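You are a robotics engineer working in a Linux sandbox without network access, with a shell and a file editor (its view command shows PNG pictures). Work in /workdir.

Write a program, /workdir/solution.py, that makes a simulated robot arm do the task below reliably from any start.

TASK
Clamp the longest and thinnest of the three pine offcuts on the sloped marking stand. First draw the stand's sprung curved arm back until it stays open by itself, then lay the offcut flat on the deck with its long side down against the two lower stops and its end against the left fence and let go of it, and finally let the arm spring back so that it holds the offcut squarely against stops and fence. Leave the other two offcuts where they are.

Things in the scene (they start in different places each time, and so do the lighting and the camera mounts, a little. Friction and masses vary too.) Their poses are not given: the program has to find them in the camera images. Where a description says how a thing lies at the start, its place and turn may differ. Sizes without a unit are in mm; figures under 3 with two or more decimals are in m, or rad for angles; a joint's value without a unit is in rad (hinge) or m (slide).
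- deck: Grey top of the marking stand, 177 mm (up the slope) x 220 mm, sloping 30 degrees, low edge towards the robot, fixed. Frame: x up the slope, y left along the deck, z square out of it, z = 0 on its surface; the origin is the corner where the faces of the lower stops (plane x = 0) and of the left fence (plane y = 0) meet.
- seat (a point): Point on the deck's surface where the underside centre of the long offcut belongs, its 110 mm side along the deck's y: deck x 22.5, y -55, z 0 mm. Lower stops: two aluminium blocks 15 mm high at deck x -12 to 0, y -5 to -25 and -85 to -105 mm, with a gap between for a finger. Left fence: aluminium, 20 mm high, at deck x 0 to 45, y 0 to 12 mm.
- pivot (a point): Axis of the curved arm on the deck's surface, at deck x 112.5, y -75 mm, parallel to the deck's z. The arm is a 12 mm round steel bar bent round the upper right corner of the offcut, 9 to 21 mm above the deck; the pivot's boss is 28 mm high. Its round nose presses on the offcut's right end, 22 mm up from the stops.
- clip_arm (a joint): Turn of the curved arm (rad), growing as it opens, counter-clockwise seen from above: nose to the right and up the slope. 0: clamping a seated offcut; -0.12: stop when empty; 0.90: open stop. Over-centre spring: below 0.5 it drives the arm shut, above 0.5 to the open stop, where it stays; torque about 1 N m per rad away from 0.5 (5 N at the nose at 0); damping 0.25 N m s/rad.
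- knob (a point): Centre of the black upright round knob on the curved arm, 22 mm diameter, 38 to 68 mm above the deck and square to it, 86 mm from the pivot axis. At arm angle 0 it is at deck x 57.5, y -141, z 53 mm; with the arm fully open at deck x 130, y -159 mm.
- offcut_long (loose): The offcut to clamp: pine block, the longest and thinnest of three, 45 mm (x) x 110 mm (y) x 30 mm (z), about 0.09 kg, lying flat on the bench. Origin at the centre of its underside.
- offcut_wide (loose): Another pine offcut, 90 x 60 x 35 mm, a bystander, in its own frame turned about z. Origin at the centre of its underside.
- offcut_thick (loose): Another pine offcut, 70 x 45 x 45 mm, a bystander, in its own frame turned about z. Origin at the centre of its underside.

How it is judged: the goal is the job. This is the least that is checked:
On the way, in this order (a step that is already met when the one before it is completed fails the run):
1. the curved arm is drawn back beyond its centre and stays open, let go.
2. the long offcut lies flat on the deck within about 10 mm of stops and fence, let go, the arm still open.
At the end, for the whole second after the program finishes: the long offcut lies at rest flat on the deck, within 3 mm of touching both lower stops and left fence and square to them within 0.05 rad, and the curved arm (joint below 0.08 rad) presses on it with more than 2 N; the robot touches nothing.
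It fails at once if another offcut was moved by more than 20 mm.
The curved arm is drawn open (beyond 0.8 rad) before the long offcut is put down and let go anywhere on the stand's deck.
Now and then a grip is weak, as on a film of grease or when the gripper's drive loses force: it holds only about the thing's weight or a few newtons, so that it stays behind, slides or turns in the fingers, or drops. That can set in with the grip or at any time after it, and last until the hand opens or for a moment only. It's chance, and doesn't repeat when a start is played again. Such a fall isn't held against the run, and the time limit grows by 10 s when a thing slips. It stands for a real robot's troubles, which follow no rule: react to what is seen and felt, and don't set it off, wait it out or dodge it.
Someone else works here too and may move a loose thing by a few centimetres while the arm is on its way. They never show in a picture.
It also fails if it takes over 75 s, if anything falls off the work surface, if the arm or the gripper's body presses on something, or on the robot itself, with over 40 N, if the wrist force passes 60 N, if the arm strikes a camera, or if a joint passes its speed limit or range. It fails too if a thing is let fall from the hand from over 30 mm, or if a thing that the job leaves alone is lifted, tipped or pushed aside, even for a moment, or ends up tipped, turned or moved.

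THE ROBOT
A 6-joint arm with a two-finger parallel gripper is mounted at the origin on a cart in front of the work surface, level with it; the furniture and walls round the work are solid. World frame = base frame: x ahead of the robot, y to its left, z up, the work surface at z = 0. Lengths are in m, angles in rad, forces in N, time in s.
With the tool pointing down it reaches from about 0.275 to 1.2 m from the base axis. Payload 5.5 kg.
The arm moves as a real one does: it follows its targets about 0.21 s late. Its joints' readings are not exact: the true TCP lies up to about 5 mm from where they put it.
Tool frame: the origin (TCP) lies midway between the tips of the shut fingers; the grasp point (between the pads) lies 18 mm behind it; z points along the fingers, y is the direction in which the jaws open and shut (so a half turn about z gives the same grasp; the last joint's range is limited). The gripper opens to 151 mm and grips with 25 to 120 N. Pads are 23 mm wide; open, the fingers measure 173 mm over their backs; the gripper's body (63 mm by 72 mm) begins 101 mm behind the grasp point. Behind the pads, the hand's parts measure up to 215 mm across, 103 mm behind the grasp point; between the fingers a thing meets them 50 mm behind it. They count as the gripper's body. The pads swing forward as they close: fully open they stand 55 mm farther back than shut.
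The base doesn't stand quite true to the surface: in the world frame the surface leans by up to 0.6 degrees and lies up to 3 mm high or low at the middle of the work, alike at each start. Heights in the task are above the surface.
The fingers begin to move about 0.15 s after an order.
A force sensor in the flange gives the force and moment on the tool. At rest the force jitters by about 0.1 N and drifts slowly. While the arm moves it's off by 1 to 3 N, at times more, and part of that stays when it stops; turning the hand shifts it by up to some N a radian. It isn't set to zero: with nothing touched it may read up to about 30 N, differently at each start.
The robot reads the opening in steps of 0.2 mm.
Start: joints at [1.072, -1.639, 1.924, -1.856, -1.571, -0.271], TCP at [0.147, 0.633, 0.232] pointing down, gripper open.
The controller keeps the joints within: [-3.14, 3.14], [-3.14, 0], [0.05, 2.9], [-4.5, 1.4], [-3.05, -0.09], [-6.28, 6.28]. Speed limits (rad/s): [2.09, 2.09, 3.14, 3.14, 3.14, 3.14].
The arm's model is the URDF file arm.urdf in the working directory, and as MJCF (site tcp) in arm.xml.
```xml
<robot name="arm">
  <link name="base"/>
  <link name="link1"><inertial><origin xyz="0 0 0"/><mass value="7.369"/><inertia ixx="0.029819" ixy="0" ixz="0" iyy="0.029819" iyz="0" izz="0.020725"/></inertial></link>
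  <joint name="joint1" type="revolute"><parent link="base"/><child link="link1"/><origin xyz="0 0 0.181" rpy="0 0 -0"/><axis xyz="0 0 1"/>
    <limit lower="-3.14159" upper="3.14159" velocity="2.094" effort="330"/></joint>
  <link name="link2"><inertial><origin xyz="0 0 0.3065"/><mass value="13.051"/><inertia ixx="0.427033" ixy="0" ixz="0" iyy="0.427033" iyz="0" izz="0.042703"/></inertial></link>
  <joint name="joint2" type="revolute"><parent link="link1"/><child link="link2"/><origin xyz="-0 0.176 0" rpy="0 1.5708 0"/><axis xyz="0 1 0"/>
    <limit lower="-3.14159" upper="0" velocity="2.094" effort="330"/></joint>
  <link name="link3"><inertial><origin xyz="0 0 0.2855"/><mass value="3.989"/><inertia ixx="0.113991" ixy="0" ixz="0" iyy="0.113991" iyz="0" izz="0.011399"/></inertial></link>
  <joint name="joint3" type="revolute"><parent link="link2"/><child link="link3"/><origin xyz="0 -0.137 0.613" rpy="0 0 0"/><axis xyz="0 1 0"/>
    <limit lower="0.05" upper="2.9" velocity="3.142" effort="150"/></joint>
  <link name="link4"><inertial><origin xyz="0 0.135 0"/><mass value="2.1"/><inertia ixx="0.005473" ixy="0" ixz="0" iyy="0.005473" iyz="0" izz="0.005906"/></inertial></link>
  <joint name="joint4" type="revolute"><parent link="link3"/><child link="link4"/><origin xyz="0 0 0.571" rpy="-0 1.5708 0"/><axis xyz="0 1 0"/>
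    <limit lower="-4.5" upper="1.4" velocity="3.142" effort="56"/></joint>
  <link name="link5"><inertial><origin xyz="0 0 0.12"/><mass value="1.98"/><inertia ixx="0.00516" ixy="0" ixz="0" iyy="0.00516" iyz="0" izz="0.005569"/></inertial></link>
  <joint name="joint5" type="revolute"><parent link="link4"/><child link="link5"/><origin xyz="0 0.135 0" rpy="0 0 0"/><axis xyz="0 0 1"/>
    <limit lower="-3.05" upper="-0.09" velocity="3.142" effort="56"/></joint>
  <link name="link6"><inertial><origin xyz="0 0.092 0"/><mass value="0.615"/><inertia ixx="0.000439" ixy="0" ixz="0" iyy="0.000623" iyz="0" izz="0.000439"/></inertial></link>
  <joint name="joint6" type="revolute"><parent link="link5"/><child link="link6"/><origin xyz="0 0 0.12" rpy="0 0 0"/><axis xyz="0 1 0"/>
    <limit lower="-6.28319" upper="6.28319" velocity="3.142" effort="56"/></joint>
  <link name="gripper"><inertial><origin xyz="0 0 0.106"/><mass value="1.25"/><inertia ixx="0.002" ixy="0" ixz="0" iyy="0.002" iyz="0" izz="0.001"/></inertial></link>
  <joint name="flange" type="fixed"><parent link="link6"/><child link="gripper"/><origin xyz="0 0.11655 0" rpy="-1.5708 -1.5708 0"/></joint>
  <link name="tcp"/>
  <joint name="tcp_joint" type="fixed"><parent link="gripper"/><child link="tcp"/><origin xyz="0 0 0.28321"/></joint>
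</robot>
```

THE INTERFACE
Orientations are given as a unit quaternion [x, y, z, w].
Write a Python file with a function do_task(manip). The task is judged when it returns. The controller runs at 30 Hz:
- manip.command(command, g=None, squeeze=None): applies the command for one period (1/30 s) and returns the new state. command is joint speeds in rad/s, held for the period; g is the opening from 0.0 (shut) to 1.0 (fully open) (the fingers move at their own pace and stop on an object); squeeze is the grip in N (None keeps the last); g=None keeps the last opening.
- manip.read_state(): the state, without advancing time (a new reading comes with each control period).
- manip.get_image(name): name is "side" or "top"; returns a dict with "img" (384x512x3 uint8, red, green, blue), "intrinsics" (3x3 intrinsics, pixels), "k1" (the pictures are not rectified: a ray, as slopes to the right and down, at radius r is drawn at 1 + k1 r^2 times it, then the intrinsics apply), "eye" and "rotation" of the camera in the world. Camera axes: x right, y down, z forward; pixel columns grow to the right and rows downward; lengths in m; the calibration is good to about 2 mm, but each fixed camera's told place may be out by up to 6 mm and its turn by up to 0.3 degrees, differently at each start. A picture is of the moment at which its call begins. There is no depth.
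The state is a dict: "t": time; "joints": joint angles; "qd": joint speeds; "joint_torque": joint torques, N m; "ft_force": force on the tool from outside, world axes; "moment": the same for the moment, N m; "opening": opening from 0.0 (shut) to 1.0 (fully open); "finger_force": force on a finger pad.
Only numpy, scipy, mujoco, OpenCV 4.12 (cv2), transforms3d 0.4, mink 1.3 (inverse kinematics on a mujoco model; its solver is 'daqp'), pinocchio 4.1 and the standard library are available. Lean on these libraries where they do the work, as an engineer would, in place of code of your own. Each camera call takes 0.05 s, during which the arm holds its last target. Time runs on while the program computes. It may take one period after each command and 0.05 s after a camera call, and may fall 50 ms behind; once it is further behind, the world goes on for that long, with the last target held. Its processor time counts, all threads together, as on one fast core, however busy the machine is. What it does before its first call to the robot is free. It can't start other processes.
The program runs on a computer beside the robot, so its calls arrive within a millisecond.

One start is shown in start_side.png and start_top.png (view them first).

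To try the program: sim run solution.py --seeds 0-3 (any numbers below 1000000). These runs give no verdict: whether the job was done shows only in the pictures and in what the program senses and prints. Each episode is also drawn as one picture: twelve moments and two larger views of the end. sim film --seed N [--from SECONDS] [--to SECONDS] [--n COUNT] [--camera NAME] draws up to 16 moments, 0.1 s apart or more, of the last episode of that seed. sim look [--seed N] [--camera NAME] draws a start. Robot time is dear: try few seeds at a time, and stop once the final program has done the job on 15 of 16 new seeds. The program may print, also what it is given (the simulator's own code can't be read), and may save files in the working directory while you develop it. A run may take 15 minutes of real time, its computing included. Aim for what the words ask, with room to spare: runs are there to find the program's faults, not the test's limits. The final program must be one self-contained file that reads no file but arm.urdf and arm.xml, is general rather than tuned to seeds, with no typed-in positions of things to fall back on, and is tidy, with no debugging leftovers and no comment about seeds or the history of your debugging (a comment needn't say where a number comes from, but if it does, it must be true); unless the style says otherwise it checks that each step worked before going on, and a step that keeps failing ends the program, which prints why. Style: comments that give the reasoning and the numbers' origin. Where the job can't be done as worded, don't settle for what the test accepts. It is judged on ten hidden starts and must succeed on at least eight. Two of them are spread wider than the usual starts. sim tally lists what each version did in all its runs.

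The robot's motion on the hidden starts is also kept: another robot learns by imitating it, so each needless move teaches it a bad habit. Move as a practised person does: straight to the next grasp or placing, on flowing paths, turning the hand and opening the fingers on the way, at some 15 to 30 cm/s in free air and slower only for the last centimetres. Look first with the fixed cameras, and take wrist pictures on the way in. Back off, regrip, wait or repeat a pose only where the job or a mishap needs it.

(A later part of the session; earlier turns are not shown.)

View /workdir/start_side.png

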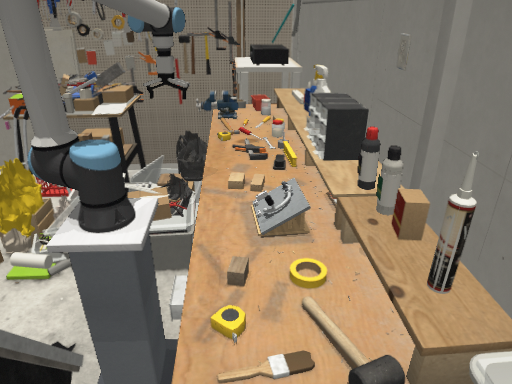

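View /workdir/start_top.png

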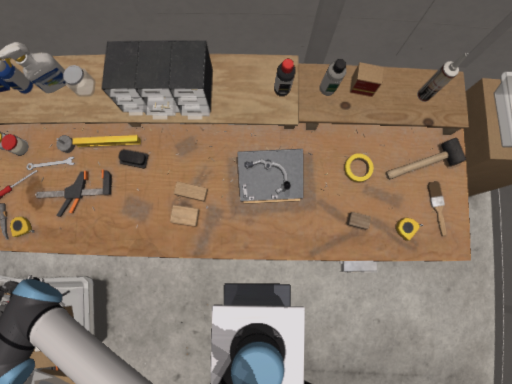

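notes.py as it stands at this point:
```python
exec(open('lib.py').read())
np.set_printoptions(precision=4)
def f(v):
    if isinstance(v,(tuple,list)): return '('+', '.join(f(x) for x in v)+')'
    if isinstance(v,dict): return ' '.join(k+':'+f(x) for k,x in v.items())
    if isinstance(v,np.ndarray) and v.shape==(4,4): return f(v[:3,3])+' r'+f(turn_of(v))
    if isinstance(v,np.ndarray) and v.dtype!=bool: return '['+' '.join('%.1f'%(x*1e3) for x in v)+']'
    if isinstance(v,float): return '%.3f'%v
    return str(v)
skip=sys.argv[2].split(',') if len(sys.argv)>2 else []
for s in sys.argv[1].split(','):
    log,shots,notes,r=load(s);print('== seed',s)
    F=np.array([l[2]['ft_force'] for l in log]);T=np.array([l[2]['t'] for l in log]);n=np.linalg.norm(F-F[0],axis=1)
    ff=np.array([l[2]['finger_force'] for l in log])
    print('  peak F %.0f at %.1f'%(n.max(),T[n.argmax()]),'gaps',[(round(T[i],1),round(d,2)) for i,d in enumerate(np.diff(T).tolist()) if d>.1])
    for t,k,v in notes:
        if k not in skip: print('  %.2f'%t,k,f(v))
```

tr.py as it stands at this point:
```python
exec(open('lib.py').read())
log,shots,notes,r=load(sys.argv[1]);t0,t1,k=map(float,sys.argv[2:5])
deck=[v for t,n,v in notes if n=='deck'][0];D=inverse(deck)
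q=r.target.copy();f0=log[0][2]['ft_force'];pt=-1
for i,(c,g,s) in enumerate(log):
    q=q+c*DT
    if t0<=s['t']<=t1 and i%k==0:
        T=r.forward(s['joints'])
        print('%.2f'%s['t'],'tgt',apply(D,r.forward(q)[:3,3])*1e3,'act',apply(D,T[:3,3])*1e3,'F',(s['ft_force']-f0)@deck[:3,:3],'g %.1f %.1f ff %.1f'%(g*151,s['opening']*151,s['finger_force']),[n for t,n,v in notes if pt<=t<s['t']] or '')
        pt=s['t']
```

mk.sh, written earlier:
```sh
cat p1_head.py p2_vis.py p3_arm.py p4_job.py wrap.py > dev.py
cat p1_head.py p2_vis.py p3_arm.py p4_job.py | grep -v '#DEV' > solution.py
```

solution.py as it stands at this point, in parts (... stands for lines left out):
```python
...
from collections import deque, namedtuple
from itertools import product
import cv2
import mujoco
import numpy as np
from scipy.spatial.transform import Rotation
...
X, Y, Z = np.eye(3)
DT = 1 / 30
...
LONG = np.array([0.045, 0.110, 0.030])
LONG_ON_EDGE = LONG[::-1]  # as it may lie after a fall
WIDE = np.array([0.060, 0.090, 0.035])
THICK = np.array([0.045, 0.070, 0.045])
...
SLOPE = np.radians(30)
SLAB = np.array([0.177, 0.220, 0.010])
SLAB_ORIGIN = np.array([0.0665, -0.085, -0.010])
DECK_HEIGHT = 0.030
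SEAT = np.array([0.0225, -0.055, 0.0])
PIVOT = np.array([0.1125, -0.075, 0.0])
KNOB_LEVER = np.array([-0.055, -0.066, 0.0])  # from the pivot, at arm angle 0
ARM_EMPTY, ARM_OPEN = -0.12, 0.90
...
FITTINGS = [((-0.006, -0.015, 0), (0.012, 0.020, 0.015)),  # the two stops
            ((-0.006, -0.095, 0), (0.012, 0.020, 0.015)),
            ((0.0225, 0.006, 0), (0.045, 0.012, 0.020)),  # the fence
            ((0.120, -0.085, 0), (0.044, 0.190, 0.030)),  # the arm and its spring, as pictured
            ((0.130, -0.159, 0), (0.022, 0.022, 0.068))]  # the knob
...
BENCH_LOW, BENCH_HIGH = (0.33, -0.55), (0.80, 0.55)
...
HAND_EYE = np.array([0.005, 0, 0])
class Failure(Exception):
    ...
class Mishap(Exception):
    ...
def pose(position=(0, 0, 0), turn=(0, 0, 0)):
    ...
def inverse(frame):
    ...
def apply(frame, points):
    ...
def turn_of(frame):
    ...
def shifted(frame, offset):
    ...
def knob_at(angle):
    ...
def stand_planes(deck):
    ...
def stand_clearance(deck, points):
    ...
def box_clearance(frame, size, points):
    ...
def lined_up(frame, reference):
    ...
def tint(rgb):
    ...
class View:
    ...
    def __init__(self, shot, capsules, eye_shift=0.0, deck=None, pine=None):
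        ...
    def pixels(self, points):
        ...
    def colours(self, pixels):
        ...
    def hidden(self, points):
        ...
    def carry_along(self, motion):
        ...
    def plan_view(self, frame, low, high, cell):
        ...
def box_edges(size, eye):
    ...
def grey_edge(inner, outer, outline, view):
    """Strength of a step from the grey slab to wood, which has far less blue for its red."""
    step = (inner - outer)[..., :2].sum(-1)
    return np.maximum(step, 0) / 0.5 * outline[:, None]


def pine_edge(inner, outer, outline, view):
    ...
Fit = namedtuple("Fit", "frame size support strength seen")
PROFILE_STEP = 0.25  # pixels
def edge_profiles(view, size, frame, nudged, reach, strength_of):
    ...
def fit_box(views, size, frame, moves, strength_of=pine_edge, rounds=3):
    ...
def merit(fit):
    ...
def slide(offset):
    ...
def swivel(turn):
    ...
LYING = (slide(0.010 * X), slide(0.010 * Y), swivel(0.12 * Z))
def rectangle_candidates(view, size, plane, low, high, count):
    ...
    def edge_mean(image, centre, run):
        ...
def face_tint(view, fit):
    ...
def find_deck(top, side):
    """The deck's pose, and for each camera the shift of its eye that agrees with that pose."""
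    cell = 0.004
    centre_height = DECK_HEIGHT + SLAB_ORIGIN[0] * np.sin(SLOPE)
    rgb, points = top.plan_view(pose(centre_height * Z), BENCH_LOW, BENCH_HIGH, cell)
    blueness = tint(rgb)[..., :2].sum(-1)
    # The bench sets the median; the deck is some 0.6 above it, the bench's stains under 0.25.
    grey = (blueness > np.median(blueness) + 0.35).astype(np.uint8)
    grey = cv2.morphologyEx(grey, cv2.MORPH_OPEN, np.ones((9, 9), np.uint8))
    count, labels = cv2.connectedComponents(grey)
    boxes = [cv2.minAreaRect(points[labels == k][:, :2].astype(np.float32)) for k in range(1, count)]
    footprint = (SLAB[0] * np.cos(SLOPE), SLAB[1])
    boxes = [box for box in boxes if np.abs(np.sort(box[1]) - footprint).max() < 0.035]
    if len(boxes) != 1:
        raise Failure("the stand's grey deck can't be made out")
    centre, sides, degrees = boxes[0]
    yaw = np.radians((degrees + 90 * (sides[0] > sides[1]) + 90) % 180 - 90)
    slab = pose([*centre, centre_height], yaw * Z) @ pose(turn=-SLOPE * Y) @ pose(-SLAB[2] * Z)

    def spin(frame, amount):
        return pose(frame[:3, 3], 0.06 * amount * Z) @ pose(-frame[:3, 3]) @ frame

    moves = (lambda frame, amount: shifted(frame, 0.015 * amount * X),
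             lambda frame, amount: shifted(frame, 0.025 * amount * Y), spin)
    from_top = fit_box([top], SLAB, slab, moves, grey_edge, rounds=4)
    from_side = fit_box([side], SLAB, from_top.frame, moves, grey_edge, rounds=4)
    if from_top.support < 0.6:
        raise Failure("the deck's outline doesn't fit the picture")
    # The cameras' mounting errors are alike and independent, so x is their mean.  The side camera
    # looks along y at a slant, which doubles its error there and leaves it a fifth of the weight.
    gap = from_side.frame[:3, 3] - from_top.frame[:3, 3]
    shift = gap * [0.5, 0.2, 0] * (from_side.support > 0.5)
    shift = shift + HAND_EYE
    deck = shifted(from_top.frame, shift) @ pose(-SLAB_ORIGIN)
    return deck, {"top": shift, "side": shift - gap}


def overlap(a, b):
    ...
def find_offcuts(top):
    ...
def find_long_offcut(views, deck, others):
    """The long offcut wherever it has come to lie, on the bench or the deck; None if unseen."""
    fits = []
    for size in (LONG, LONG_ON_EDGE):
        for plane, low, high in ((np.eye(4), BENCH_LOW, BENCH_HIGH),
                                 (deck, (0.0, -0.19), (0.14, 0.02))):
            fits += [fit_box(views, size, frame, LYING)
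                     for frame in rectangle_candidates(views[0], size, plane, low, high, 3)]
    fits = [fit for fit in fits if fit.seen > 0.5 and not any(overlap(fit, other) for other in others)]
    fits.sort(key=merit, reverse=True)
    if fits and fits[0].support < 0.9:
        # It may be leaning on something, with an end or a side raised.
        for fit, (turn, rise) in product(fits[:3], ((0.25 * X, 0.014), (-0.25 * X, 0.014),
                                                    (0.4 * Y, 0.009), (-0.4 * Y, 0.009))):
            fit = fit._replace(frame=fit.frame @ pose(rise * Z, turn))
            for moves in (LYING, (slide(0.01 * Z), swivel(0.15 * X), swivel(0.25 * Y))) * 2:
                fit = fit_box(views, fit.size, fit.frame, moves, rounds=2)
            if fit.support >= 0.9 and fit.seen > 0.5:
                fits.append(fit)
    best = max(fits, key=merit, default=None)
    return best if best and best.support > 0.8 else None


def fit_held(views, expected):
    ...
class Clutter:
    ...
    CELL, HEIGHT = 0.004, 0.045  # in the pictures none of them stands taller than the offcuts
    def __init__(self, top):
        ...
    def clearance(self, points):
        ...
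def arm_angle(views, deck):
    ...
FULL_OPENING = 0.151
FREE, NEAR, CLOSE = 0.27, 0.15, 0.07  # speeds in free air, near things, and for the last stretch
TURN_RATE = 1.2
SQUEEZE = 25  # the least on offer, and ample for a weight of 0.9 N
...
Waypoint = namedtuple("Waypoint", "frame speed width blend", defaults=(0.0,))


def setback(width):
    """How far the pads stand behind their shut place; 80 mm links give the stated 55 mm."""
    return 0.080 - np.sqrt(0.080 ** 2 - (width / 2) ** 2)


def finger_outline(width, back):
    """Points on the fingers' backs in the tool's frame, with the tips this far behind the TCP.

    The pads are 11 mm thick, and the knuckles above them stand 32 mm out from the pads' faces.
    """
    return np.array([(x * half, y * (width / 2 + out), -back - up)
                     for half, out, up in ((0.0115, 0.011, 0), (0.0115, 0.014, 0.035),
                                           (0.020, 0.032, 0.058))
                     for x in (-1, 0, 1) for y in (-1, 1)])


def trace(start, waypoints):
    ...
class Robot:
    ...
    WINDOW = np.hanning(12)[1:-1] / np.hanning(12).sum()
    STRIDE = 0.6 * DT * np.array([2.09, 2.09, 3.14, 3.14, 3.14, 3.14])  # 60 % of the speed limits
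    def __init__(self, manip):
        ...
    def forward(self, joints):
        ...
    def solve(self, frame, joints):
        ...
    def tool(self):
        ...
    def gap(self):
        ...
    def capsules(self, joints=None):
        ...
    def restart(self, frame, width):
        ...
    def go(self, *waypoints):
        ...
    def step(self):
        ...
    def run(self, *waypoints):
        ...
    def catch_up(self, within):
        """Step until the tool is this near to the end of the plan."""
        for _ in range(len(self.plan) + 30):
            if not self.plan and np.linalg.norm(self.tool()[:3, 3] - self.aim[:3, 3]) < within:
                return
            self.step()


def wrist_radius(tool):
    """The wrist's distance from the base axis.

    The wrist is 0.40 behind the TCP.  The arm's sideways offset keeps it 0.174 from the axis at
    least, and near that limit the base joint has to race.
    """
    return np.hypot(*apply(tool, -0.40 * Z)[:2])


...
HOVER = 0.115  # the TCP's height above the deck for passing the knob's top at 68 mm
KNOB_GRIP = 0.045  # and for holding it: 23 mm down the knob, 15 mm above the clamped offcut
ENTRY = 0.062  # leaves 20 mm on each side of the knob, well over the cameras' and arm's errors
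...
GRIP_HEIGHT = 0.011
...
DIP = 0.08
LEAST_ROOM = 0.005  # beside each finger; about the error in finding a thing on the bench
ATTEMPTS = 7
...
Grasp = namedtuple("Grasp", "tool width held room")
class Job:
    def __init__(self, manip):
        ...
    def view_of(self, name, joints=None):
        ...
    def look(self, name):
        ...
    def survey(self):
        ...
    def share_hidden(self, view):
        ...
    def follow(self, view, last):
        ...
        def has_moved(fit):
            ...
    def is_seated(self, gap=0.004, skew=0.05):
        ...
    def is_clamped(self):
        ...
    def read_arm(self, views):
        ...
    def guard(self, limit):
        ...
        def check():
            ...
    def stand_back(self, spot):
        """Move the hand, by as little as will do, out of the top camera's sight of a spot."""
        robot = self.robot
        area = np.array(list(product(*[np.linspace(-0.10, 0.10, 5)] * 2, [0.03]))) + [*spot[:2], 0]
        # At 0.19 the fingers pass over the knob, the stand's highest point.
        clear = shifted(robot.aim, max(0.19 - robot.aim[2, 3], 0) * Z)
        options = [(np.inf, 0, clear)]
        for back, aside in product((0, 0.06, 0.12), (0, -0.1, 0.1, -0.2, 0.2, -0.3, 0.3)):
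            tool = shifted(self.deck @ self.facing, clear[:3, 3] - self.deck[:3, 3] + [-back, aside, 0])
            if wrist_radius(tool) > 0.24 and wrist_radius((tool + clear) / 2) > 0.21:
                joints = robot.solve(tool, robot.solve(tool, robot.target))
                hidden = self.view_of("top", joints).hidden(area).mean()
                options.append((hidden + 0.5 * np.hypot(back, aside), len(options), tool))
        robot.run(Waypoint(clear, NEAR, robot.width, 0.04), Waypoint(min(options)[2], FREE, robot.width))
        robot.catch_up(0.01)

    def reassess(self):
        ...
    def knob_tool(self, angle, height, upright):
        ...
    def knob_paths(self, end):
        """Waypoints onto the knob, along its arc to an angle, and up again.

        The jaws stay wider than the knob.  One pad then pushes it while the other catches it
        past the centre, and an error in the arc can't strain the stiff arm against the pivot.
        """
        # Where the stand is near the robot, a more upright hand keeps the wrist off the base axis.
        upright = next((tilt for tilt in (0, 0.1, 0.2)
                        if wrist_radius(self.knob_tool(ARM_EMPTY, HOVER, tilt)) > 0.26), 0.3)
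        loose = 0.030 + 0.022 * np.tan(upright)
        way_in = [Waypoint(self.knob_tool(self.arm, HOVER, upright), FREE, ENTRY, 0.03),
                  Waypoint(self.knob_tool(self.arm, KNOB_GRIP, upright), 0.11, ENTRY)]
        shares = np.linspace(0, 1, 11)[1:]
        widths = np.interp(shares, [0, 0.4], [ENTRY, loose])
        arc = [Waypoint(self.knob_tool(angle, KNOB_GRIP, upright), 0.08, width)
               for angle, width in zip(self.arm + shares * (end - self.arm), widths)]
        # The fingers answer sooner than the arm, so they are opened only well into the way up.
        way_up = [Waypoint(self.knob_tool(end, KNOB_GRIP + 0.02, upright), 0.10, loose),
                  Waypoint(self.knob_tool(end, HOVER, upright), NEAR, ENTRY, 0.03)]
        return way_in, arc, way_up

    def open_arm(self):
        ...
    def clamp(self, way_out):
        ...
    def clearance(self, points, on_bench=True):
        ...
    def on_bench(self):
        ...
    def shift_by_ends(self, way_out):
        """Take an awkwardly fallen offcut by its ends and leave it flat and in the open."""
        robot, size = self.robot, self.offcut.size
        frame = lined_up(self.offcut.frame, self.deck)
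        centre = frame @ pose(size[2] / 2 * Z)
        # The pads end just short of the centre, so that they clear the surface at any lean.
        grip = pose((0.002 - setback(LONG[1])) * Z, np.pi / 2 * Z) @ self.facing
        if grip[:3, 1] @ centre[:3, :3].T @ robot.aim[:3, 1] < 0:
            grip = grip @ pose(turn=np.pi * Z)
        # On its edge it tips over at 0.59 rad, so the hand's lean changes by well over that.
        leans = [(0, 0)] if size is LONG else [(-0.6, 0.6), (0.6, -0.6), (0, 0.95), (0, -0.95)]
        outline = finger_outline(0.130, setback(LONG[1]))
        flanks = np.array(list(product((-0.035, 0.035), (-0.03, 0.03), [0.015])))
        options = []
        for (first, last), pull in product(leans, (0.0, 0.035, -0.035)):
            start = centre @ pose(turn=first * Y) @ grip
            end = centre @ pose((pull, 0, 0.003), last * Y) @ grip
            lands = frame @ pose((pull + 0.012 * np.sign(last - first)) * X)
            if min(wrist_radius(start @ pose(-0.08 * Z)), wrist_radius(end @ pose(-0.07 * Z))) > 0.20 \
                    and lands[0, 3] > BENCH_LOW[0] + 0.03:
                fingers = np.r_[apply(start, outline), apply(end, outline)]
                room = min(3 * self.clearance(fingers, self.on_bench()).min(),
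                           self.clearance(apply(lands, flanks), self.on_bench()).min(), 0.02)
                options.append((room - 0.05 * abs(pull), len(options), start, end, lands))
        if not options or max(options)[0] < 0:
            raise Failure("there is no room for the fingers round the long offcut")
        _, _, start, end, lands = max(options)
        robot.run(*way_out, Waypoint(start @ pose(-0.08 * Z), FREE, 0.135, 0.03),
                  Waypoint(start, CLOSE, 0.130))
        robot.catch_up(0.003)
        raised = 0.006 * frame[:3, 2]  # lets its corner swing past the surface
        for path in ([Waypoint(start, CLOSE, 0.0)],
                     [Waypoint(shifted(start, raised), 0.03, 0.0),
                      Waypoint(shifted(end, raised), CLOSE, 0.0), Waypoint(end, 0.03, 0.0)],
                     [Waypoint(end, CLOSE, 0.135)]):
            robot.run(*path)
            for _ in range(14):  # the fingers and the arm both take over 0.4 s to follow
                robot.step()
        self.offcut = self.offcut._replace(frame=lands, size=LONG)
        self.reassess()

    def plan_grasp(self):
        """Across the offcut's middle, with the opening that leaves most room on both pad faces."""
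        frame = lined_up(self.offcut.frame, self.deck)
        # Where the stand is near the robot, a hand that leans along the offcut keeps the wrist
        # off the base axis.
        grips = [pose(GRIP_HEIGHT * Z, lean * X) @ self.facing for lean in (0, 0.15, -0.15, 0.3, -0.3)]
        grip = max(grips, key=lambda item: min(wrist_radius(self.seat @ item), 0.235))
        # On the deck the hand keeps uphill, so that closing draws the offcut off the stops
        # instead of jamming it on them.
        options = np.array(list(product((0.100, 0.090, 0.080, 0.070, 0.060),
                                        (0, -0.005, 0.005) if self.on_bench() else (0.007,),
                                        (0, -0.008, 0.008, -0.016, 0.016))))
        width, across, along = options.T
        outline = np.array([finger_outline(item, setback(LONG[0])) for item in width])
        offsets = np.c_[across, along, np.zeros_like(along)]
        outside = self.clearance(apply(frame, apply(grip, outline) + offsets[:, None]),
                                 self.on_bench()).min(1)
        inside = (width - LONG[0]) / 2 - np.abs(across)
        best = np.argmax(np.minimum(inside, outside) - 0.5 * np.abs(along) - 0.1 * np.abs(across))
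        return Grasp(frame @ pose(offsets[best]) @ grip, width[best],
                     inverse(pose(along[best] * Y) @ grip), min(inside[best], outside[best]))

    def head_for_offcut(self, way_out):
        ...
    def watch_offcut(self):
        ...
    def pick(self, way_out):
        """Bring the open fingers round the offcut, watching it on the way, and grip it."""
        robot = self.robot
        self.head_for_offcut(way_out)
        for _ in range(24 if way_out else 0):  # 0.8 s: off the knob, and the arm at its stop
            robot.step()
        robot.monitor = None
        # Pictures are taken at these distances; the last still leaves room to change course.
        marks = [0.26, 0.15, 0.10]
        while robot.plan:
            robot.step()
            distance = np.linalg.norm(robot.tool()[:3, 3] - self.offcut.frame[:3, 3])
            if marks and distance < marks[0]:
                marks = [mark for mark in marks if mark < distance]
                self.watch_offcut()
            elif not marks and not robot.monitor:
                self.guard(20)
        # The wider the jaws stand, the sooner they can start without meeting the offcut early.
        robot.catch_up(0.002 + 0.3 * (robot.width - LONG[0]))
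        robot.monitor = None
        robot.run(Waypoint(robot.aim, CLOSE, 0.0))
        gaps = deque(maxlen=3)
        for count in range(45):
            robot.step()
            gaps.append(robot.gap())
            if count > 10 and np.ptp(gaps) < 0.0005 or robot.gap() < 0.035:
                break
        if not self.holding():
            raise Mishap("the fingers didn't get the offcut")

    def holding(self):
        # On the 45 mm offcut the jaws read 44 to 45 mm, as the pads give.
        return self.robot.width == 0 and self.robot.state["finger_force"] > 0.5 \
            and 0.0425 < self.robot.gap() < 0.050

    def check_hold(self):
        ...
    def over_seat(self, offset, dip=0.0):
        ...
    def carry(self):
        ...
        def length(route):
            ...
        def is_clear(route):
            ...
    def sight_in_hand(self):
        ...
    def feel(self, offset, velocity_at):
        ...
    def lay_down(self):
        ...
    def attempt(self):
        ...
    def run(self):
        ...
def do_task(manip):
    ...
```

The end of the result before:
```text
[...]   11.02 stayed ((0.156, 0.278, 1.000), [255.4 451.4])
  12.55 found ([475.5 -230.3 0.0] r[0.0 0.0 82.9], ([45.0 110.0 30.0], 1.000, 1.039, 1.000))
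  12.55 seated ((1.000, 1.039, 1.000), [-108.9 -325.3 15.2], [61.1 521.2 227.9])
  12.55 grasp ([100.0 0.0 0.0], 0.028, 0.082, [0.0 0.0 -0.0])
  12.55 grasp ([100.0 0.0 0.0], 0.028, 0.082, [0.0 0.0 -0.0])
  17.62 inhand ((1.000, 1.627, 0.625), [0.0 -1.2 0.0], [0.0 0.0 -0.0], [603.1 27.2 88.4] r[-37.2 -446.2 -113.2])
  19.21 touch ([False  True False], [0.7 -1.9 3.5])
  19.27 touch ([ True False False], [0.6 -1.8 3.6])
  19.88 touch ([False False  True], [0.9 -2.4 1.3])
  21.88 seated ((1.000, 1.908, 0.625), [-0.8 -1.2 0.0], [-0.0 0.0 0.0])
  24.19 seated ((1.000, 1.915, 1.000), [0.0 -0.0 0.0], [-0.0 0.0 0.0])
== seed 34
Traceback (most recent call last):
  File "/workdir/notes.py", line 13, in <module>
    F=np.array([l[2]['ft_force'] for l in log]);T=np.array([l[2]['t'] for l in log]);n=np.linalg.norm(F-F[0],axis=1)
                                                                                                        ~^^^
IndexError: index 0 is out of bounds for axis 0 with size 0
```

```bash
cd /workdir; python3 notes.py 35,36 pine,sh,others,long,follow,angle,hidden,route,deck,search | cut -c1-130; sim film --seed 30 --from 22.5 --to 28.4 --n 8 --camera side; cat > d34.py <<'E'
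exec(open('lib.py').read())
log,shots,notes,r=load(34)
a=shots[0][2]['img'][110:280,150:400,::-1];b=shots[1][2]['img'][140:310,150:400,::-1]
t=tint(a[...,::-1].astype('f'))[...,:2].sum(-1);t=np.repeat(np.clip((t-np.median(t))*300+60,0,255)[...,None],3,2).astype('u1')
cv2.imwrite('z.png',cv2.resize(np.hstack([a,t,b]),None,fx=2.5,fy=2.5,interpolation=cv2.INTER_CUBIC))
_f=fit_box
def fit_box(*a,**k):
    f=_f(*a,**k);print(a[2][:3,3]*1e3,f.frame[:3,3]*1e3,f[2:]);return f
find_deck(*(View(s[2],r.capsules()) for s in shots[:2]))
E
python3 d34.py
```

View /workdir/z.png

View /workdir/pics/film_65_30.png

```text
== seed 35
  peak F 30 at 9.1 gaps []
  5.41 seated ((1.000, 1.022, 1.000), [12.7 304.9 -55.0], [109.9 515.8 410.1])
  5.41 grasp ([100.0 0.0 0.0], 0.028, 0.059, [0.0 0.0 -0.0])
  5.41 grasp ([100.0 0.0 0.0], 0.028, 0.059, [0.0 0.0 -0.0])
  7.16 moved (True, False, False)
  7.16 grasp ([100.0 0.0 0.0], 0.028, 0.068, [0.0 0.0 -0.0])
  11.07 inhand ((1.000, 1.477, 0.688), [-1.0 -1.7 -0.0], [-0.0 -0.0 0.0], [558.5 -71.8 95.0] r[70.2 -514.3 266.5])
  12.14 inhand ((1.000, 1.805, 0.750), [-0.0 1.2 -0.7], [0.0 -0.0 0.0], [572.1 -118.3 77.9] r[12.9 -526.8 246.7])
  13.69 touch ([ True False False], [1.3 -2.2 3.5])
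  13.72 touch ([False  True False], [1.2 -2.1 3.7])
  14.36 touch ([False False  True], [1.8 -2.7 1.1])
  16.36 seated ((1.000, 1.713, 1.000), [-0.0 -2.0 0.0], [-0.0 -0.0 -0.0])
  18.68 seated ((1.000, 1.712, 1.000), [-0.0 -2.0 0.0], [-0.0 -0.0 -0.0])
== seed 36
  peak F 27 at 8.4 gaps []
  5.20 seated ((1.000, 1.092, 1.000), [-37.0 -358.1 -26.2], [116.9 514.8 436.3])
  5.20 grasp ([100.0 0.0 8.0], 0.028, 0.027, [0.0 0.0 -0.0])
  5.20 grasp ([100.0 0.0 8.0], 0.028, 0.027, [0.0 0.0 -0.0])
  10.63 inhand ((0.950, 1.709, 0.688), [-2.0 -1.0 -4.8], [-0.0 -0.0 0.0], [533.6 -125.3 89.4] r[-14.6 -453.0 7.8])
  12.12 touch ([ True False False], [1.9 -2.7 3.6])
  12.15 touch ([False  True False], [1.8 -2.6 3.8])
  13.18 touch ([False False  True], [2.3 -3.1 -2.4])
  15.12 seated ((1.000, 1.904, 1.000), [-0.0 -0.8 0.0], [-0.0 0.0 0.0])
  17.43 seated ((1.000, 1.876, 1.000), [-0.0 -0.8 0.0], [-0.0 0.0 0.0])
picture: /workdir/pics/part_1_30.png
[503.5  44.3  54.6] [499.3  44.3  54.6] (np.float64(0.5555555555555556), np.float64(0.5369949605729845), np.float64(1.0))
[499.3  44.3  54.6] [506.5  54.3  54.6] (np.float64(0.8333333333333334), np.float64(0.64699477619595), np.float64(1.0))
Traceback (most recent call last):
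  File "/workdir/d34.py", line 9, in <module>
    find_deck(*(View(s[2],r.capsules()) for s in shots[:2]))
    ~~~~~~~~~^^^^^^^^^^^^^^^^^^^^^^^^^^^^^^^^^^^^^^^^^^^^^^^
  File "<string>", line 382, in find_deck
Failure: the deck's outline doesn't fit the picture
```

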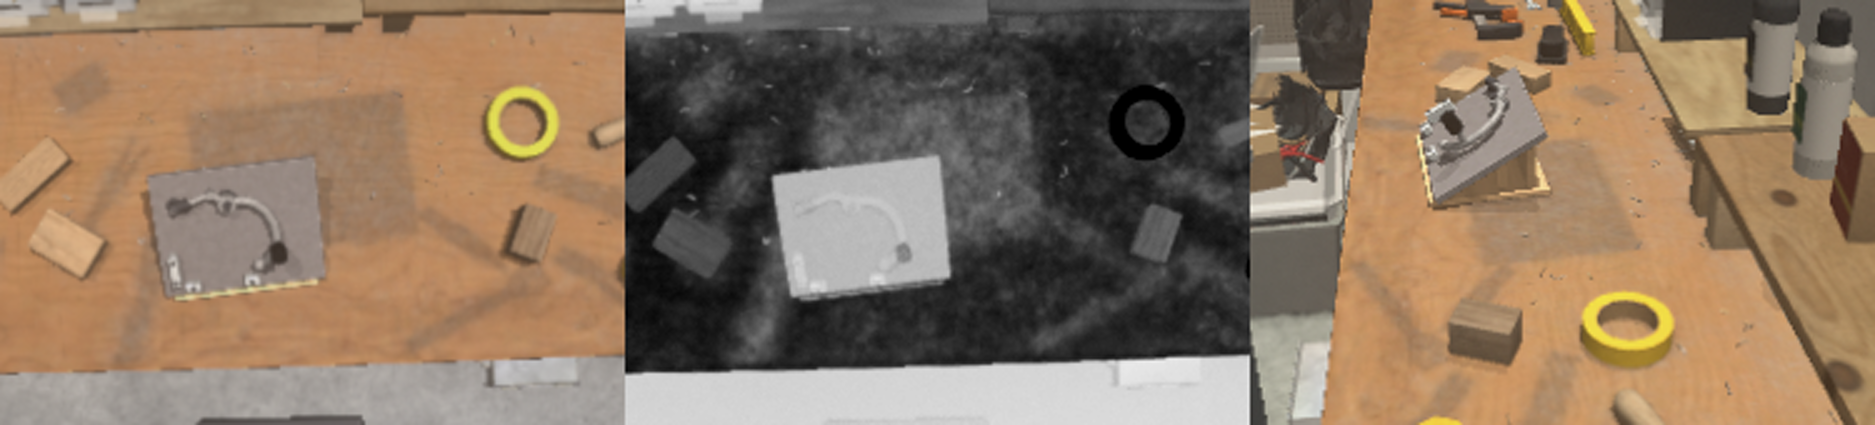

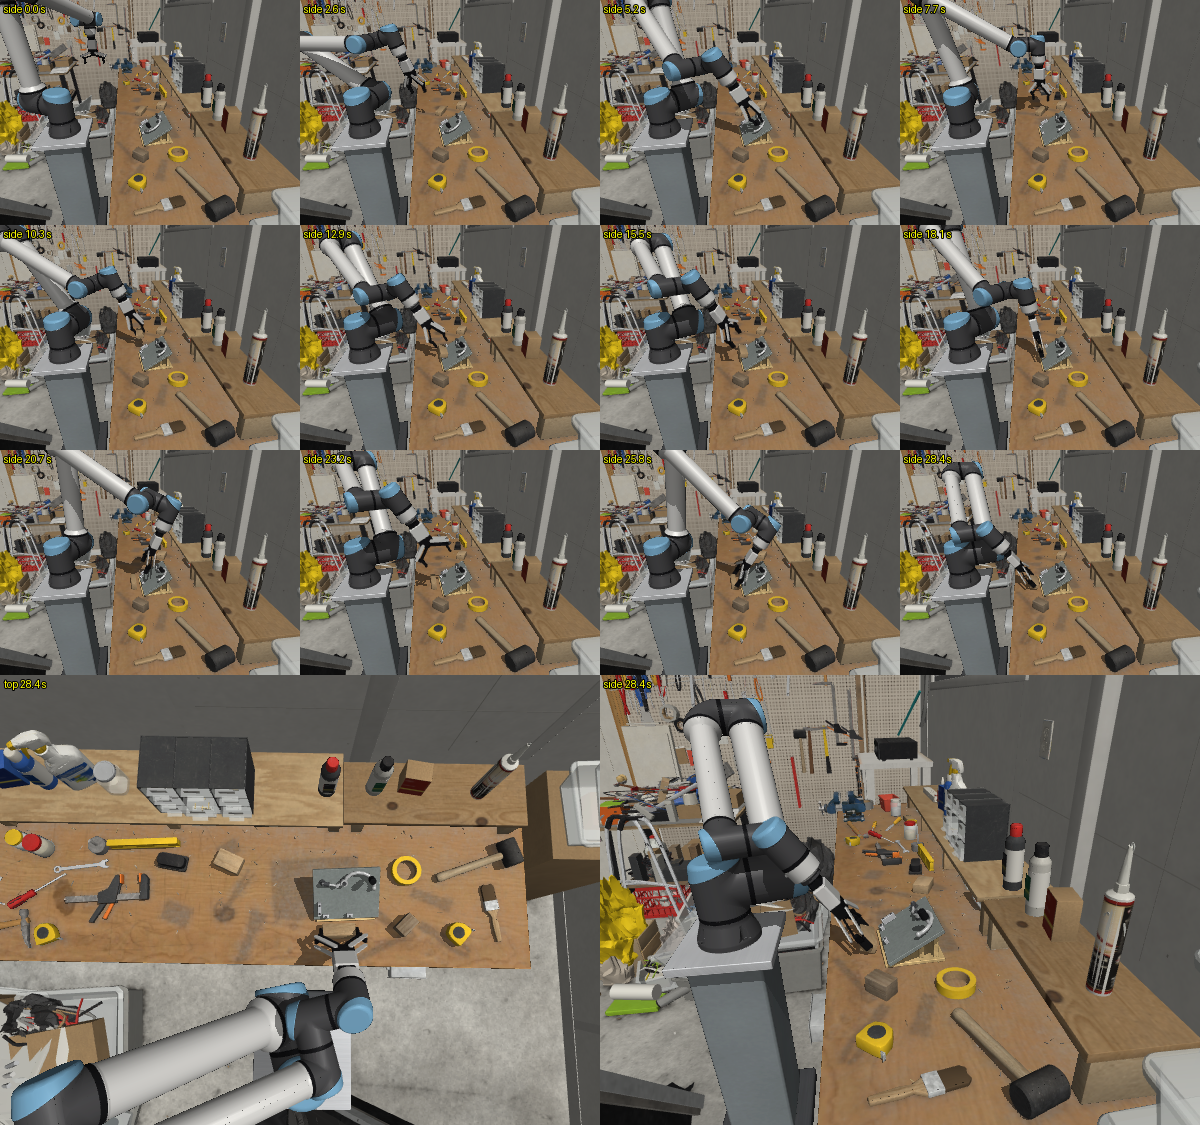

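```bash
cd /workdir; cat > sc.py <<'E'
exec(open('lib.py').read());import glob
def segs(r,q):
    T=r.forward(q);o=r.data.xpos[1:].copy();ax=r.data.xmat[1:].reshape(-1,3,3)
    A={'w1':(o[3],o[4]),'w2':(o[4],o[5]),'w3':(o[5],o[6]),'g':(o[6],apply(T,-.13*Z))}
    B={'sh':(o[0],o[1]),'up':(o[1],o[1]+.613*ax[1][:,2])}
    u=np.linspace(0,1,25)[:,None]
    return {a+b:np.linalg.norm((A[a][0]*(1-u)+A[a][1]*u)[:,None]-(B[b][0]*(1-u)+B[b][1]*u),axis=2).min() for a in A for b in B},T
if __name__=='__main__':
  for s in (2,3,7,8,14,16,25,28,30):
    log,shots,notes,r=load(s);R=[segs(r,l[2]['joints']) for l in log[::3]+log[-1:]]
    print(s,{k:int(min(d[k] for d,_ in R)*1e3) for k in R[0][0]},'r %.3f'%min(wrist_radius(T) for _,T in R),'q3 %.2f q2 %.2f'%(max(l[2]['joints'][2] for l in log),min(l[2]['joints'][1] for l in log)))
  print({k:int(v*1e3) for k,v in R[-1][0].items()},wrist_radius(R[-1][1]),log[-1][2]['joints'].round(2).tolist())
E
python3 sc.py
```

```text
2 {'w1sh': 215, 'w1up': 200, 'w2sh': 215, 'w2up': 200, 'w3sh': 325, 'w3up': 320, 'gsh': 328, 'gup': 328} r 0.292 q3 2.78 q2 -2.38
3 {'w1sh': 242, 'w1up': 226, 'w2sh': 242, 'w2up': 226, 'w3sh': 308, 'w3up': 308, 'gsh': 240, 'gup': 240} r 0.222 q3 2.73 q2 -2.67
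7 {'w1sh': 178, 'w1up': 165, 'w2sh': 178, 'w2up': 165, 'w3sh': 267, 'w3up': 267, 'gsh': 267, 'gup': 267} r 0.242 q3 2.85 q2 -2.50
8 {'w1sh': 218, 'w1up': 203, 'w2sh': 218, 'w2up': 203, 'w3sh': 311, 'w3up': 311, 'gsh': 310, 'gup': 310} r 0.269 q3 2.78 q2 -2.45
14 {'w1sh': 196, 'w1up': 183, 'w2sh': 196, 'w2up': 183, 'w3sh': 278, 'w3up': 278, 'gsh': 276, 'gup': 276} r 0.249 q3 2.82 q2 -2.54
16 {'w1sh': 186, 'w1up': 173, 'w2sh': 186, 'w2up': 173, 'w3sh': 264, 'w3up': 264, 'gsh': 262, 'gup': 262} r 0.238 q3 2.83 q2 -2.60
25 {'w1sh': 233, 'w1up': 217, 'w2sh': 233, 'w2up': 217, 'w3sh': 340, 'w3up': 337, 'gsh': 312, 'gup': 312} r 0.262 q3 2.75 q2 -2.49
28 {'w1sh': 212, 'w1up': 198, 'w2sh': 212, 'w2up': 198, 'w3sh': 322, 'w3up': 317, 'gsh': 323, 'gup': 323} r 0.272 q3 2.79 q2 -2.43
30 {'w1sh': 155, 'w1up': 143, 'w2sh': 155, 'w2up': 143, 'w3sh': 215, 'w3up': 215, 'gsh': 215, 'gup': 215} r 0.243 q3 2.89 q2 -2.57
{'w1sh': 155, 'w1up': 143, 'w2sh': 155, 'w2up': 143, 'w3sh': 215, 'w3up': 215, 'gsh': 215, 'gup': 215} 0.2507406943449663 [-1.29, -2.33, 2.89, -2.29, -0.99, -4.43]
```

```bash
cd /workdir; cat > map.py <<'E'
exec(open('sc.py').read().split("if __name__")[0])
log,shots,notes,r=load(7);q0=log[len(log)//5][2]['joints']
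facing=pose(turn=np.pi/2**.5*(X+np.sign(r.aim[0,1])*Y))
def ik(T):
    q=q0.copy()
    for k in range(6): q=r.solve(T,q)
    e=np.linalg.norm(r.forward(q)[:3,3]-T[:3,3]);return '%.2f/%3d'%(q[2],wrist_radius(T)*1e3) if e<1e-3 else '  --    '
for x in (.43,.41,.39,.37):
  for y,yaw in((.1,-.35),(.1,0),(.1,.35),(0,-.35),(0,0),(0,.35),(-.1,0),(.18,.3)):
    deck=pose((x,y,.03),yaw*Z)@pose(turn=-SLOPE*Y)
    a=[ik(deck@pose(SEAT+.011*Z,l*X)@facing) for l in(-.6,-.4,-.2,0,.2,.4,.6)]
    b=[ik(deck@pose(knob_at(-.12)+.045*Z,u*Y)@pose(turn=-.81*Z)@facing) for u in(0,.15,.3)]
    print(x,'%5.2f %5.2f'%(y,yaw),*a,'|',*b)
E
python3 map.py; python3 tr.py 7 0 18 1 >/dev/null; python3 - <<'E'
exec(open('/workdir/lib.py').read())
log,shots,notes,r=load(7);print([(round(l[2]['t'],1),round(float(l[2]['joints'][2]),2)) for l in log[::20]])
E
```

```text
0.43  0.10 -0.35 2.54/466 2.65/396 2.76/325 2.84/261 2.88/215 2.83/201 2.80/222 | 2.80/218 2.71/267 2.61/320
0.43  0.10  0.00 2.70/388 2.78/328 2.84/277 2.85/248 2.81/250 2.76/282 2.69/332 | 2.76/253 2.66/306 2.55/363
0.43  0.10  0.35 2.84/310 2.88/272 2.86/257 2.79/274 2.71/317 2.61/376   --     | 2.67/319 2.58/364 2.48/415
0.43  0.00 -0.35 2.66/406 2.75/340 2.83/280 2.86/236 2.84/222 2.79/242 2.74/285 | 2.78/225 2.69/279 2.59/336
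0.43  0.00  0.00 2.81/327 2.86/278 2.87/249 2.82/250 2.76/282 2.67/334   --     | 2.71/284 2.62/332 2.52/386
0.43  0.00  0.35   --       --     2.84/253 2.75/297 2.64/358 2.52/427   --     | 2.61/360 2.53/396 2.45/438
0.43 -0.10  0.00 2.88/287 2.89/259 2.85/259 2.77/289 2.67/341 2.57/405   --     | 2.64/342 2.55/384 2.46/431
0.43  0.18  0.30 2.72/380 2.78/327 2.82/290 2.81/278 2.76/295 2.69/337 2.60/391 | 2.71/298 2.61/350 2.50/405
0.41  0.10 -0.35 2.56/451 2.68/380 2.78/309 2.86/243 2.86/196 2.77/182 2.78/205 | 2.80/198 2.72/247 2.63/300
0.41  0.10  0.00 2.72/374 2.80/312 2.86/259 2.86/228 2.81/230 2.76/264   --     | 2.76/233 2.68/286 2.58/343
0.41  0.10  0.35 2.87/295   --     2.88/238 2.81/254 2.73/298 2.63/358   --     | 2.69/300 2.60/345 2.51/395
0.41  0.00 -0.35 2.69/389 2.78/323 2.85/261 2.87/216 2.82/203 2.78/226 2.74/272 | 2.77/206 2.70/260 2.60/317
0.41  0.00  0.00 2.84/310 2.89/260 2.89/229 2.83/230 2.76/264 2.68/319   --     | 2.72/266 2.64/314 2.54/367
0.41  0.00  0.35   --       --     2.85/233 2.76/279 2.65/341 2.54/411   --     | 2.62/343 2.55/378 2.47/419
0.41 -0.10  0.00   --       --     2.86/240 2.78/272 2.68/327 2.58/392   --     | 2.65/328 2.57/368 2.48/414
0.41  0.18  0.30 2.74/368 2.80/313 2.84/273 2.83/258 2.78/275 2.71/317   --     | 2.73/278 2.63/330 2.52/386
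0.39  0.10 -0.35 2.58/437 2.70/366 2.80/293 2.88/226   --       --       --     | 2.77/179 2.73/227 2.64/280
0.39  0.10  0.00 2.75/361 2.83/297 2.88/242 2.86/208 2.80/210 2.76/246   --     | 2.76/213 2.69/266 2.60/323
0.39  0.10  0.35 2.90/281   --     2.89/219 2.81/234 2.74/279 2.65/340   --     | 2.70/281 2.62/325 2.53/375
0.39  0.00 -0.35 2.72/372 2.81/305 2.88/242 2.87/196 2.77/184 2.76/210   --     | 2.74/187 2.71/241 2.62/298
0.39  0.00  0.00 2.87/293   --     2.90/209 2.82/211 2.76/247 2.69/304   --     | 2.72/249 2.65/296 2.56/348
0.39  0.00  0.35   --       --     2.85/214 2.76/261 2.67/325 2.56/396   --     | 2.63/326 2.57/360 2.49/400
0.39 -0.10  0.00   --       --     2.87/221 2.78/256 2.69/313 2.59/380   --     | 2.66/314 2.58/353 2.50/398
0.39  0.18  0.30 2.76/356 2.83/300 2.86/256 2.85/239 2.79/255 2.72/298   --     | 2.74/258 2.65/310 2.55/366
0.37  0.10 -0.35 2.60/423 2.72/351 2.82/278 2.89/209   --       --       --     |   --     2.73/207 2.65/260
0.37  0.10  0.00 2.77/348 2.85/283 2.89/225 2.84/189 2.77/191 2.75/228   --     | 2.74/193 2.70/247 2.61/304
0.37  0.10  0.35   --       --     2.88/200 2.81/214 2.74/260 2.66/322   --     | 2.70/262 2.64/306 2.55/355
0.37  0.00 -0.35 2.75/356 2.84/288 2.89/224   --       --     2.74/196   --     |   --     2.71/222 2.63/279
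0.37  0.00  0.00   --       --     2.88/189 2.79/192 2.75/231 2.70/290   --     | 2.72/233 2.66/279 2.58/330
0.37  0.00  0.35   --       --     2.83/194 2.76/243 2.68/309 2.57/381   --     | 2.64/310 2.58/342 2.51/382
0.37 -0.10  0.00   --       --     2.86/202 2.78/240 2.70/300 2.60/369   --     | 2.66/301 2.60/338 2.52/382
0.37  0.18  0.30 2.78/346 2.85/287 2.88/240 2.85/220 2.79/235 2.74/279   --     | 2.75/238 2.67/290 2.57/346
[(0.3, 1.92), (1.0, 2.07), (1.6, 2.3), (2.3, 2.46), (3.0, 2.56), (3.6, 2.63), (4.3, 2.6), (5.0, 2.52), (5.7, 2.42), (6.5, 2.37), (7.2, 2.45), (7.8, 2.46), (8.5, 2.42), (9.2, 2.59), (9.9, 2.75), (10.6, 2.82), (11.3, 2.85), (11.9, 2.85), (12.6, 2.85), (13.3, 2.8), (13.9, 2.55), (14.7, 2.52), (15.3, 2.6), (16.0, 2.55)]
```

```bash
cd /workdir; python3 - <<'E'
def rep(s,a,b):
    assert s.count(a)==1,a
    return s.replace(a,b)
s=open('p3_arm.py').read()
s=s[:s.index('def wrist_radius')]+'''def reach_margin(tool):
    """How far the wrist is from being too near the robot itself; negative when it is.

    Lengths are the URDF's.  The wrist can't come within 0.174 of the base axis, and near that the
    base joint has to race.  In a trial it touched the shoulder at 0.155 from the shoulder's axis.
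    """
    wrist = apply(tool, -0.400 * Z)
    radius = np.hypot(*wrist[:2])
    base = np.arctan2(wrist[1], wrist[0]) - np.arcsin(min(0.174 / radius, 1))
    axis = np.array([-np.sin(base), np.cos(base), 0])
    inward = np.cross(axis, tool[:3, 2])
    forearm_end = wrist + 0.120 * inward / np.linalg.norm(inward)
    return min(radius - 0.215, np.linalg.norm(np.cross(forearm_end - 0.181 * Z, axis)) - 0.195)


'''
s=rep(s,'''    """Points on the fingers' backs in the tool's frame, with the tips this far behind the TCP.

    The pads are 11 mm thick, and the knuckles above them stand 32 mm out from the pads' faces.
    """
    return np.array([(x * half, y * (width / 2 + out), -back - up)
                     for half, out, up in ((0.0115, 0.011, 0), (0.0115, 0.014, 0.035),
                                           (0.020, 0.032, 0.058))
                     for x in (-1, 0, 1) for y in (-1, 1)])
''','''    """Points on the hand's outside in the tool's frame, with the tips this far behind the TCP.

    The pads are 11 mm thick, and the knuckles above them stand 32 mm out from the pads' faces.
    """
    levels = ((0.0115, width / 2 + 0.011, back), (0.0115, width / 2 + 0.014, back + 0.035),
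              (0.020, width / 2 + 0.032, back + 0.058), (0.036, 0.036, 0.119), (0.036, 0.036, 0.170))
    return np.array([(x * half_x, y * half_y, -behind) for half_x, half_y, behind in levels
                     for x in (-1, 0, 1) for y in (-1, 1)])
''')
s=s.replace('finger_outline','hand_outline')
open('p3_arm.py','w').write(s)

s=open('p4_job.py').read().replace('finger_outline','hand_outline')
s=rep(s,"if wrist_radius(tool) > 0.24 and wrist_radius((tool + clear) / 2) > 0.21:","if reach_margin(tool) > 0.025 and reach_margin((tool + clear) / 2) > 0:")
s=rep(s,'''        # Where the stand is near the robot, a more upright hand keeps the wrist off the base axis.
        upright = next((tilt for tilt in (0, 0.1, 0.2)
                        if wrist_radius(self.knob_tool(ARM_EMPTY, HOVER, tilt)) > 0.26), 0.3)
''','''        # Where the stand is near the robot, a more upright hand keeps the wrist out from the base.
        upright = next((tilt for tilt in (0, 0.1, 0.2)
                        if all(reach_margin(self.knob_tool(ARM_EMPTY, height, tilt)) > 0.035
                               for height in (KNOB_GRIP, HOVER))), 0.3)
''')
s=rep(s,'''        # Where the stand is near the robot, a hand that leans along the offcut keeps the wrist
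        # off the base axis.
        grips = [pose(GRIP_HEIGHT * Z, lean * X) @ self.facing for lean in (0, 0.15, -0.15, 0.3, -0.3)]
        grip = max(grips, key=lambda item: min(wrist_radius(self.seat @ item), 0.235))
''','''        # Where the stand is near the robot, a hand that leans along the offcut keeps the wrist
        # out from the base.  The least lean that does so is taken.
        grips = [pose(GRIP_HEIGHT * Z, lean * X) @ self.facing
                 for lean in (0, 0.15, -0.15, 0.3, -0.3, 0.45, -0.45)]
        grip = max(grips, key=lambda item: min(reach_margin(self.seat @ item), reach_margin(frame @ item), 0))
''')
s=rep(s,"else (0.007,),","else (0.003,),")
a=s.index("        # The wider the jaws stand");b=s.index("    def holding")
s=s[:a]+'''        self.grip()

    def grip(self):
        """Close on the offcut, and start to rise just as the pads reach it.

        The pads swing forward at some 25 mm/s as they close; held still, the hand would press the
        offcut hard on the surface.  The jaws start 0.15 s late and close at 0.16 m/s (measured).
        """
        robot = self.robot
        travel = robot.width - LONG[0]
        robot.catch_up(0.001 + 0.13 * travel)  # the wider the jaws, the sooner they may start
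        robot.monitor = None
        contact = 0.15 + travel / 0.16
        for time in np.arange(0, contact + 0.5, DT):
            rising = 0.025 * (contact - 0.2 < time < contact + 0.1)
            robot.restart(shifted(robot.aim, rising * DT * self.offcut.frame[:3, 2]), 0.0)
            robot.step()
            if self.holding() and robot.state["finger_force"] > 0.6 * SQUEEZE:
                return
        if not self.holding():
            raise Mishap("the fingers didn't get the offcut")

'''+s[b:]
a=s.index("        # The pads end just short");b=s.index("        self.offcut = self.offcut._replace(frame=lands")
s=s[:a]+'''        # The pads end just short of the centre, so that they clear the surface at any lean.
        grip = pose((0.002 - setback(LONG[1])) * Z, np.pi / 2 * Z) @ self.facing
        if (centre @ grip)[:3, 1] @ robot.aim[:3, 1] < 0:
            grip = grip @ pose(turn=np.pi * Z)
        # On its edge it tips over at 0.59 rad, so the hand's lean changes by well over that.
        leans = [(0, 0)] if size is LONG else [
            (sign * first, sign * (first - 1.0)) for first in (0.5, 0.25, 0.75, 0, 1.0) for sign in (1, -1)]
        outline = hand_outline(0.130, setback(LONG[1]))
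        flanks = np.array(list(product((-0.035, 0.035), (-0.03, 0.03), [0.015])))
        options = []
        for (first, last), pull in product(leans, (0.0, 0.035, -0.035)):
            start = centre @ pose(turn=first * Y) @ grip
            end = centre @ pose((pull, 0, 0.003), last * Y) @ grip
            lands = frame @ pose((pull + 0.012 * np.sign(last - first)) * X)
            # It must stay off the bench's edge, and the wrist off the shelf behind the bench.
            if lands[0, 3] > BENCH_LOW[0] + 0.03 and all(
                    reach_margin(tool) > 0 and apply(tool, -0.48 * Z)[0] < BENCH_HIGH[0]
                    for tool in (start, end)):
                hand = np.r_[apply(start, outline), apply(end, outline)]
                room = min(3 * self.clearance(hand, self.on_bench()).min(),
                           self.clearance(apply(lands, flanks), self.on_bench()).min(), 0.02)
                options.append((room - 0.05 * abs(pull), -len(options), start, end, lands))
        if not options or max(options)[0] < 0:
            raise Failure("there is no room for the fingers round the long offcut")
        _, _, start, end, lands = max(options)

        def at_width(tool, width):
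            """The hand moved along its fingers so that the swinging pads keep their place."""
            return Waypoint(tool @ pose((setback(width) - setback(LONG[1])) * Z), 0.025, width)

        raised = 0.006 * frame[:3, 2]  # lets its corner swing past the surface
        robot.run(*way_out, Waypoint(start @ pose(-0.08 * Z), FREE, 0.130, 0.03),
                  at_width(start, 0.130)._replace(speed=CLOSE))
        robot.catch_up(0.003)
        robot.run(at_width(start, 0.102), Waypoint(shifted(start, raised), 0.02, 0.0),
                  Waypoint(shifted(end, raised), CLOSE, 0.0), Waypoint(end, 0.03, 0.0))
        robot.catch_up(0.001)
        robot.run(Waypoint(end, CLOSE, 0.135))
        for _ in range(12):  # the jaws' delay and travel
            robot.step()
'''+s[b:]
open('p4_job.py','w').write(s)

s=open('p2_vis.py').read()
s=rep(s,"return np.maximum(step, 0) / 0.5 * outline[:, None]","return np.maximum(step, 0) / 0.3 * outline[:, None]")
a=s.index("    # The bench sets the median");b=s.index("    centre, sides, degrees")
s=s[:a]+'''    footprint = (SLAB[0] * np.cos(SLOPE), SLAB[1])
    boxes = []
    # The bench sets the median.  The deck's grey varies, and so does the level that cuts it out.
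    for level in np.median(blueness) + np.array([0.22, 0.28, 0.34, 0.42]):
        grey = cv2.morphologyEx((blueness > level).astype(np.uint8), cv2.MORPH_OPEN,
                                np.ones((9, 9), np.uint8))
        count, labels = cv2.connectedComponents(grey)
        boxes += [cv2.minAreaRect(points[labels == k][:, :2].astype(np.float32))
                  for k in range(1, count)]

    def misfit(box):
        return np.abs(np.sort(box[1]) - footprint).max()

    if not boxes or min(map(misfit, boxes)) > 0.035:
        raise Failure("the stand's grey deck can't be made out")
'''+s[b:].replace("centre, sides, degrees = boxes[0]","centre, sides, degrees = min(boxes, key=misfit)")
s=rep(s,'''    fits = [fit for fit in fits if fit.seen > 0.5 and not any(overlap(fit, other) for other in others)]
''','''    # Nothing rests on the deck below the stops.
    fits = [fit for fit in fits if fit.seen > 0.5 and not any(overlap(fit, other) for other in others)
            and (fit.frame[2, 3] < 0.01 or apply(inverse(deck), fit.frame[:3, 3])[0] > 0.01)]
''')
open('p2_vis.py','w').write(s)
E
sh mk.sh; cat > kin.py <<'E'
exec(open('solution.py').read());import pickle
Q0=np.array([1.072,-1.639,1.924,-1.856,-1.571,-0.271])
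class M:
    def __init__(s): s.q=Q0.copy();s.t=Q0.copy();s.g=.151;s.T=0;s.L=[];s.gq=[1]*4;s.obj=False
    def read_state(s): return dict(t=s.T,joints=s.q.copy(),ft_force=np.zeros(3),opening=s.g/.151,finger_force=25.*(s.obj and s.g<=.0443))
    def command(s,c,g=None,squeeze=None):
        s.q=s.q+(s.t-s.q)*.17;s.t=s.t+c*DT;s.T+=DT;s.gq.append(g);w=s.gq.pop(0)*.151
        s.g=max(s.g+np.clip(w-s.g,-.16*DT,.16*DT),.0442*s.obj);s.L.append((s.q.copy(),c,s.g));return s.read_state()
class C:
    def clearance(s,p): return np.ones(p.shape[:-1])
class J(Job):
    def survey(s):
        s.deck=DECK;s.seat=DECK@pose(SEAT);s.arm=ARM_EMPTY;s.offcut=Fit(OFF,LONG,1,1,1);s.others=[];s.clutter=C();s.behind_stand=BEH
    def watch_offcut(s): pass
    def look(s,n): return None
    def sight_in_hand(s): s.i1=len(s.manip.L)
    def read_arm(s,v): return True
    def grip(s): s.manip.obj=True;s.i0=len(s.manip.L);Job.grip(s)
    def clamp(s,w): s.manip.obj=False;s.i2=len(s.manip.L);Job.clamp(s,w)
fit_box=lambda v,size,f,m:Fit(f,size,1,1,1)
rng=np.random.default_rng(0)
for x in (.66,.43,.41,.39):
  for y,yaw in((.1,-.4),(.1,0),(.1,.4),(0,-.4),(0,0),(-.1,0),(-.1,.4),(.18,-.3)):
    DECK=pose((x,y,.03),yaw*Z)@pose(turn=-SLOPE*Y)
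    while 1:
        OFF=pose((rng.uniform(.37,.7),rng.uniform(-.45,.45),0),rng.uniform(-1.3,1.3)*Z)
        c=stand_clearance(DECK,apply(OFF,np.array(list(product((-.5,.5),(-.5,0,.5),[.2])))*LONG)).min()
        if .02<c<.12 and abs(OFF[1,3])>.17 and (OFF[1,3]>0 or OFF[0,3]<.55): break
    BEH=OFF[1,3]>0 and OFF[0,3]>.5
    m=M();j=J(m)
    try: j.run()
    except Failure as e: print(x,y,yaw,'FAIL',e);continue
    T=[j.robot.forward(q) for q,_,_ in m.L]
    H=[apply(t,hand_outline(g,setback(g))) for t,(_,_,g) in zip(T,m.L)]
    def cl(P): return min(stand_clearance(DECK,P).min(),*(box_clearance(DECK@pose(a),b,P).min() for a,b in FITTINGS[:4]))
    U=np.array(list(product((-.5,.5),np.linspace(-.5,.5,9),[0])))*LONG
    print('%.2f %5.2f %4.1f'%(x,y,yaw),OFF[:2,3].round(2),'T %.1f q3 %.2f minr %.3f qd %.2f'%(m.T,max(q[2] for q,_,_ in m.L),min(np.hypot(*apply(t,-.4*Z)[:2]) for t in T),max(abs(c/[2.09,2.09,3.14,3.14,3.14,3.14]).max() for _,c,_ in m.L)),
      'lean %.2f'%np.arcsin(inverse(j.held)[1,2]),'hand<grip %.0f carry %.0f load %.0f after %.0f'%tuple(1e3*np.array([min(map(cl,H[:j.i0])),min(map(cl,H[j.i0:j.i1])),min(cl(apply(t@j.held,U)) for t in T[j.i0+25:j.i1+8]),min(map(cl,H[j.i2+20:]))])))
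E
OMP_NUM_THREADS=1 python3 kin.py
```

```text
Still running in the background as job /tmp/bash_jobs.1000/c5389e5ad447 (pid 2837).
```

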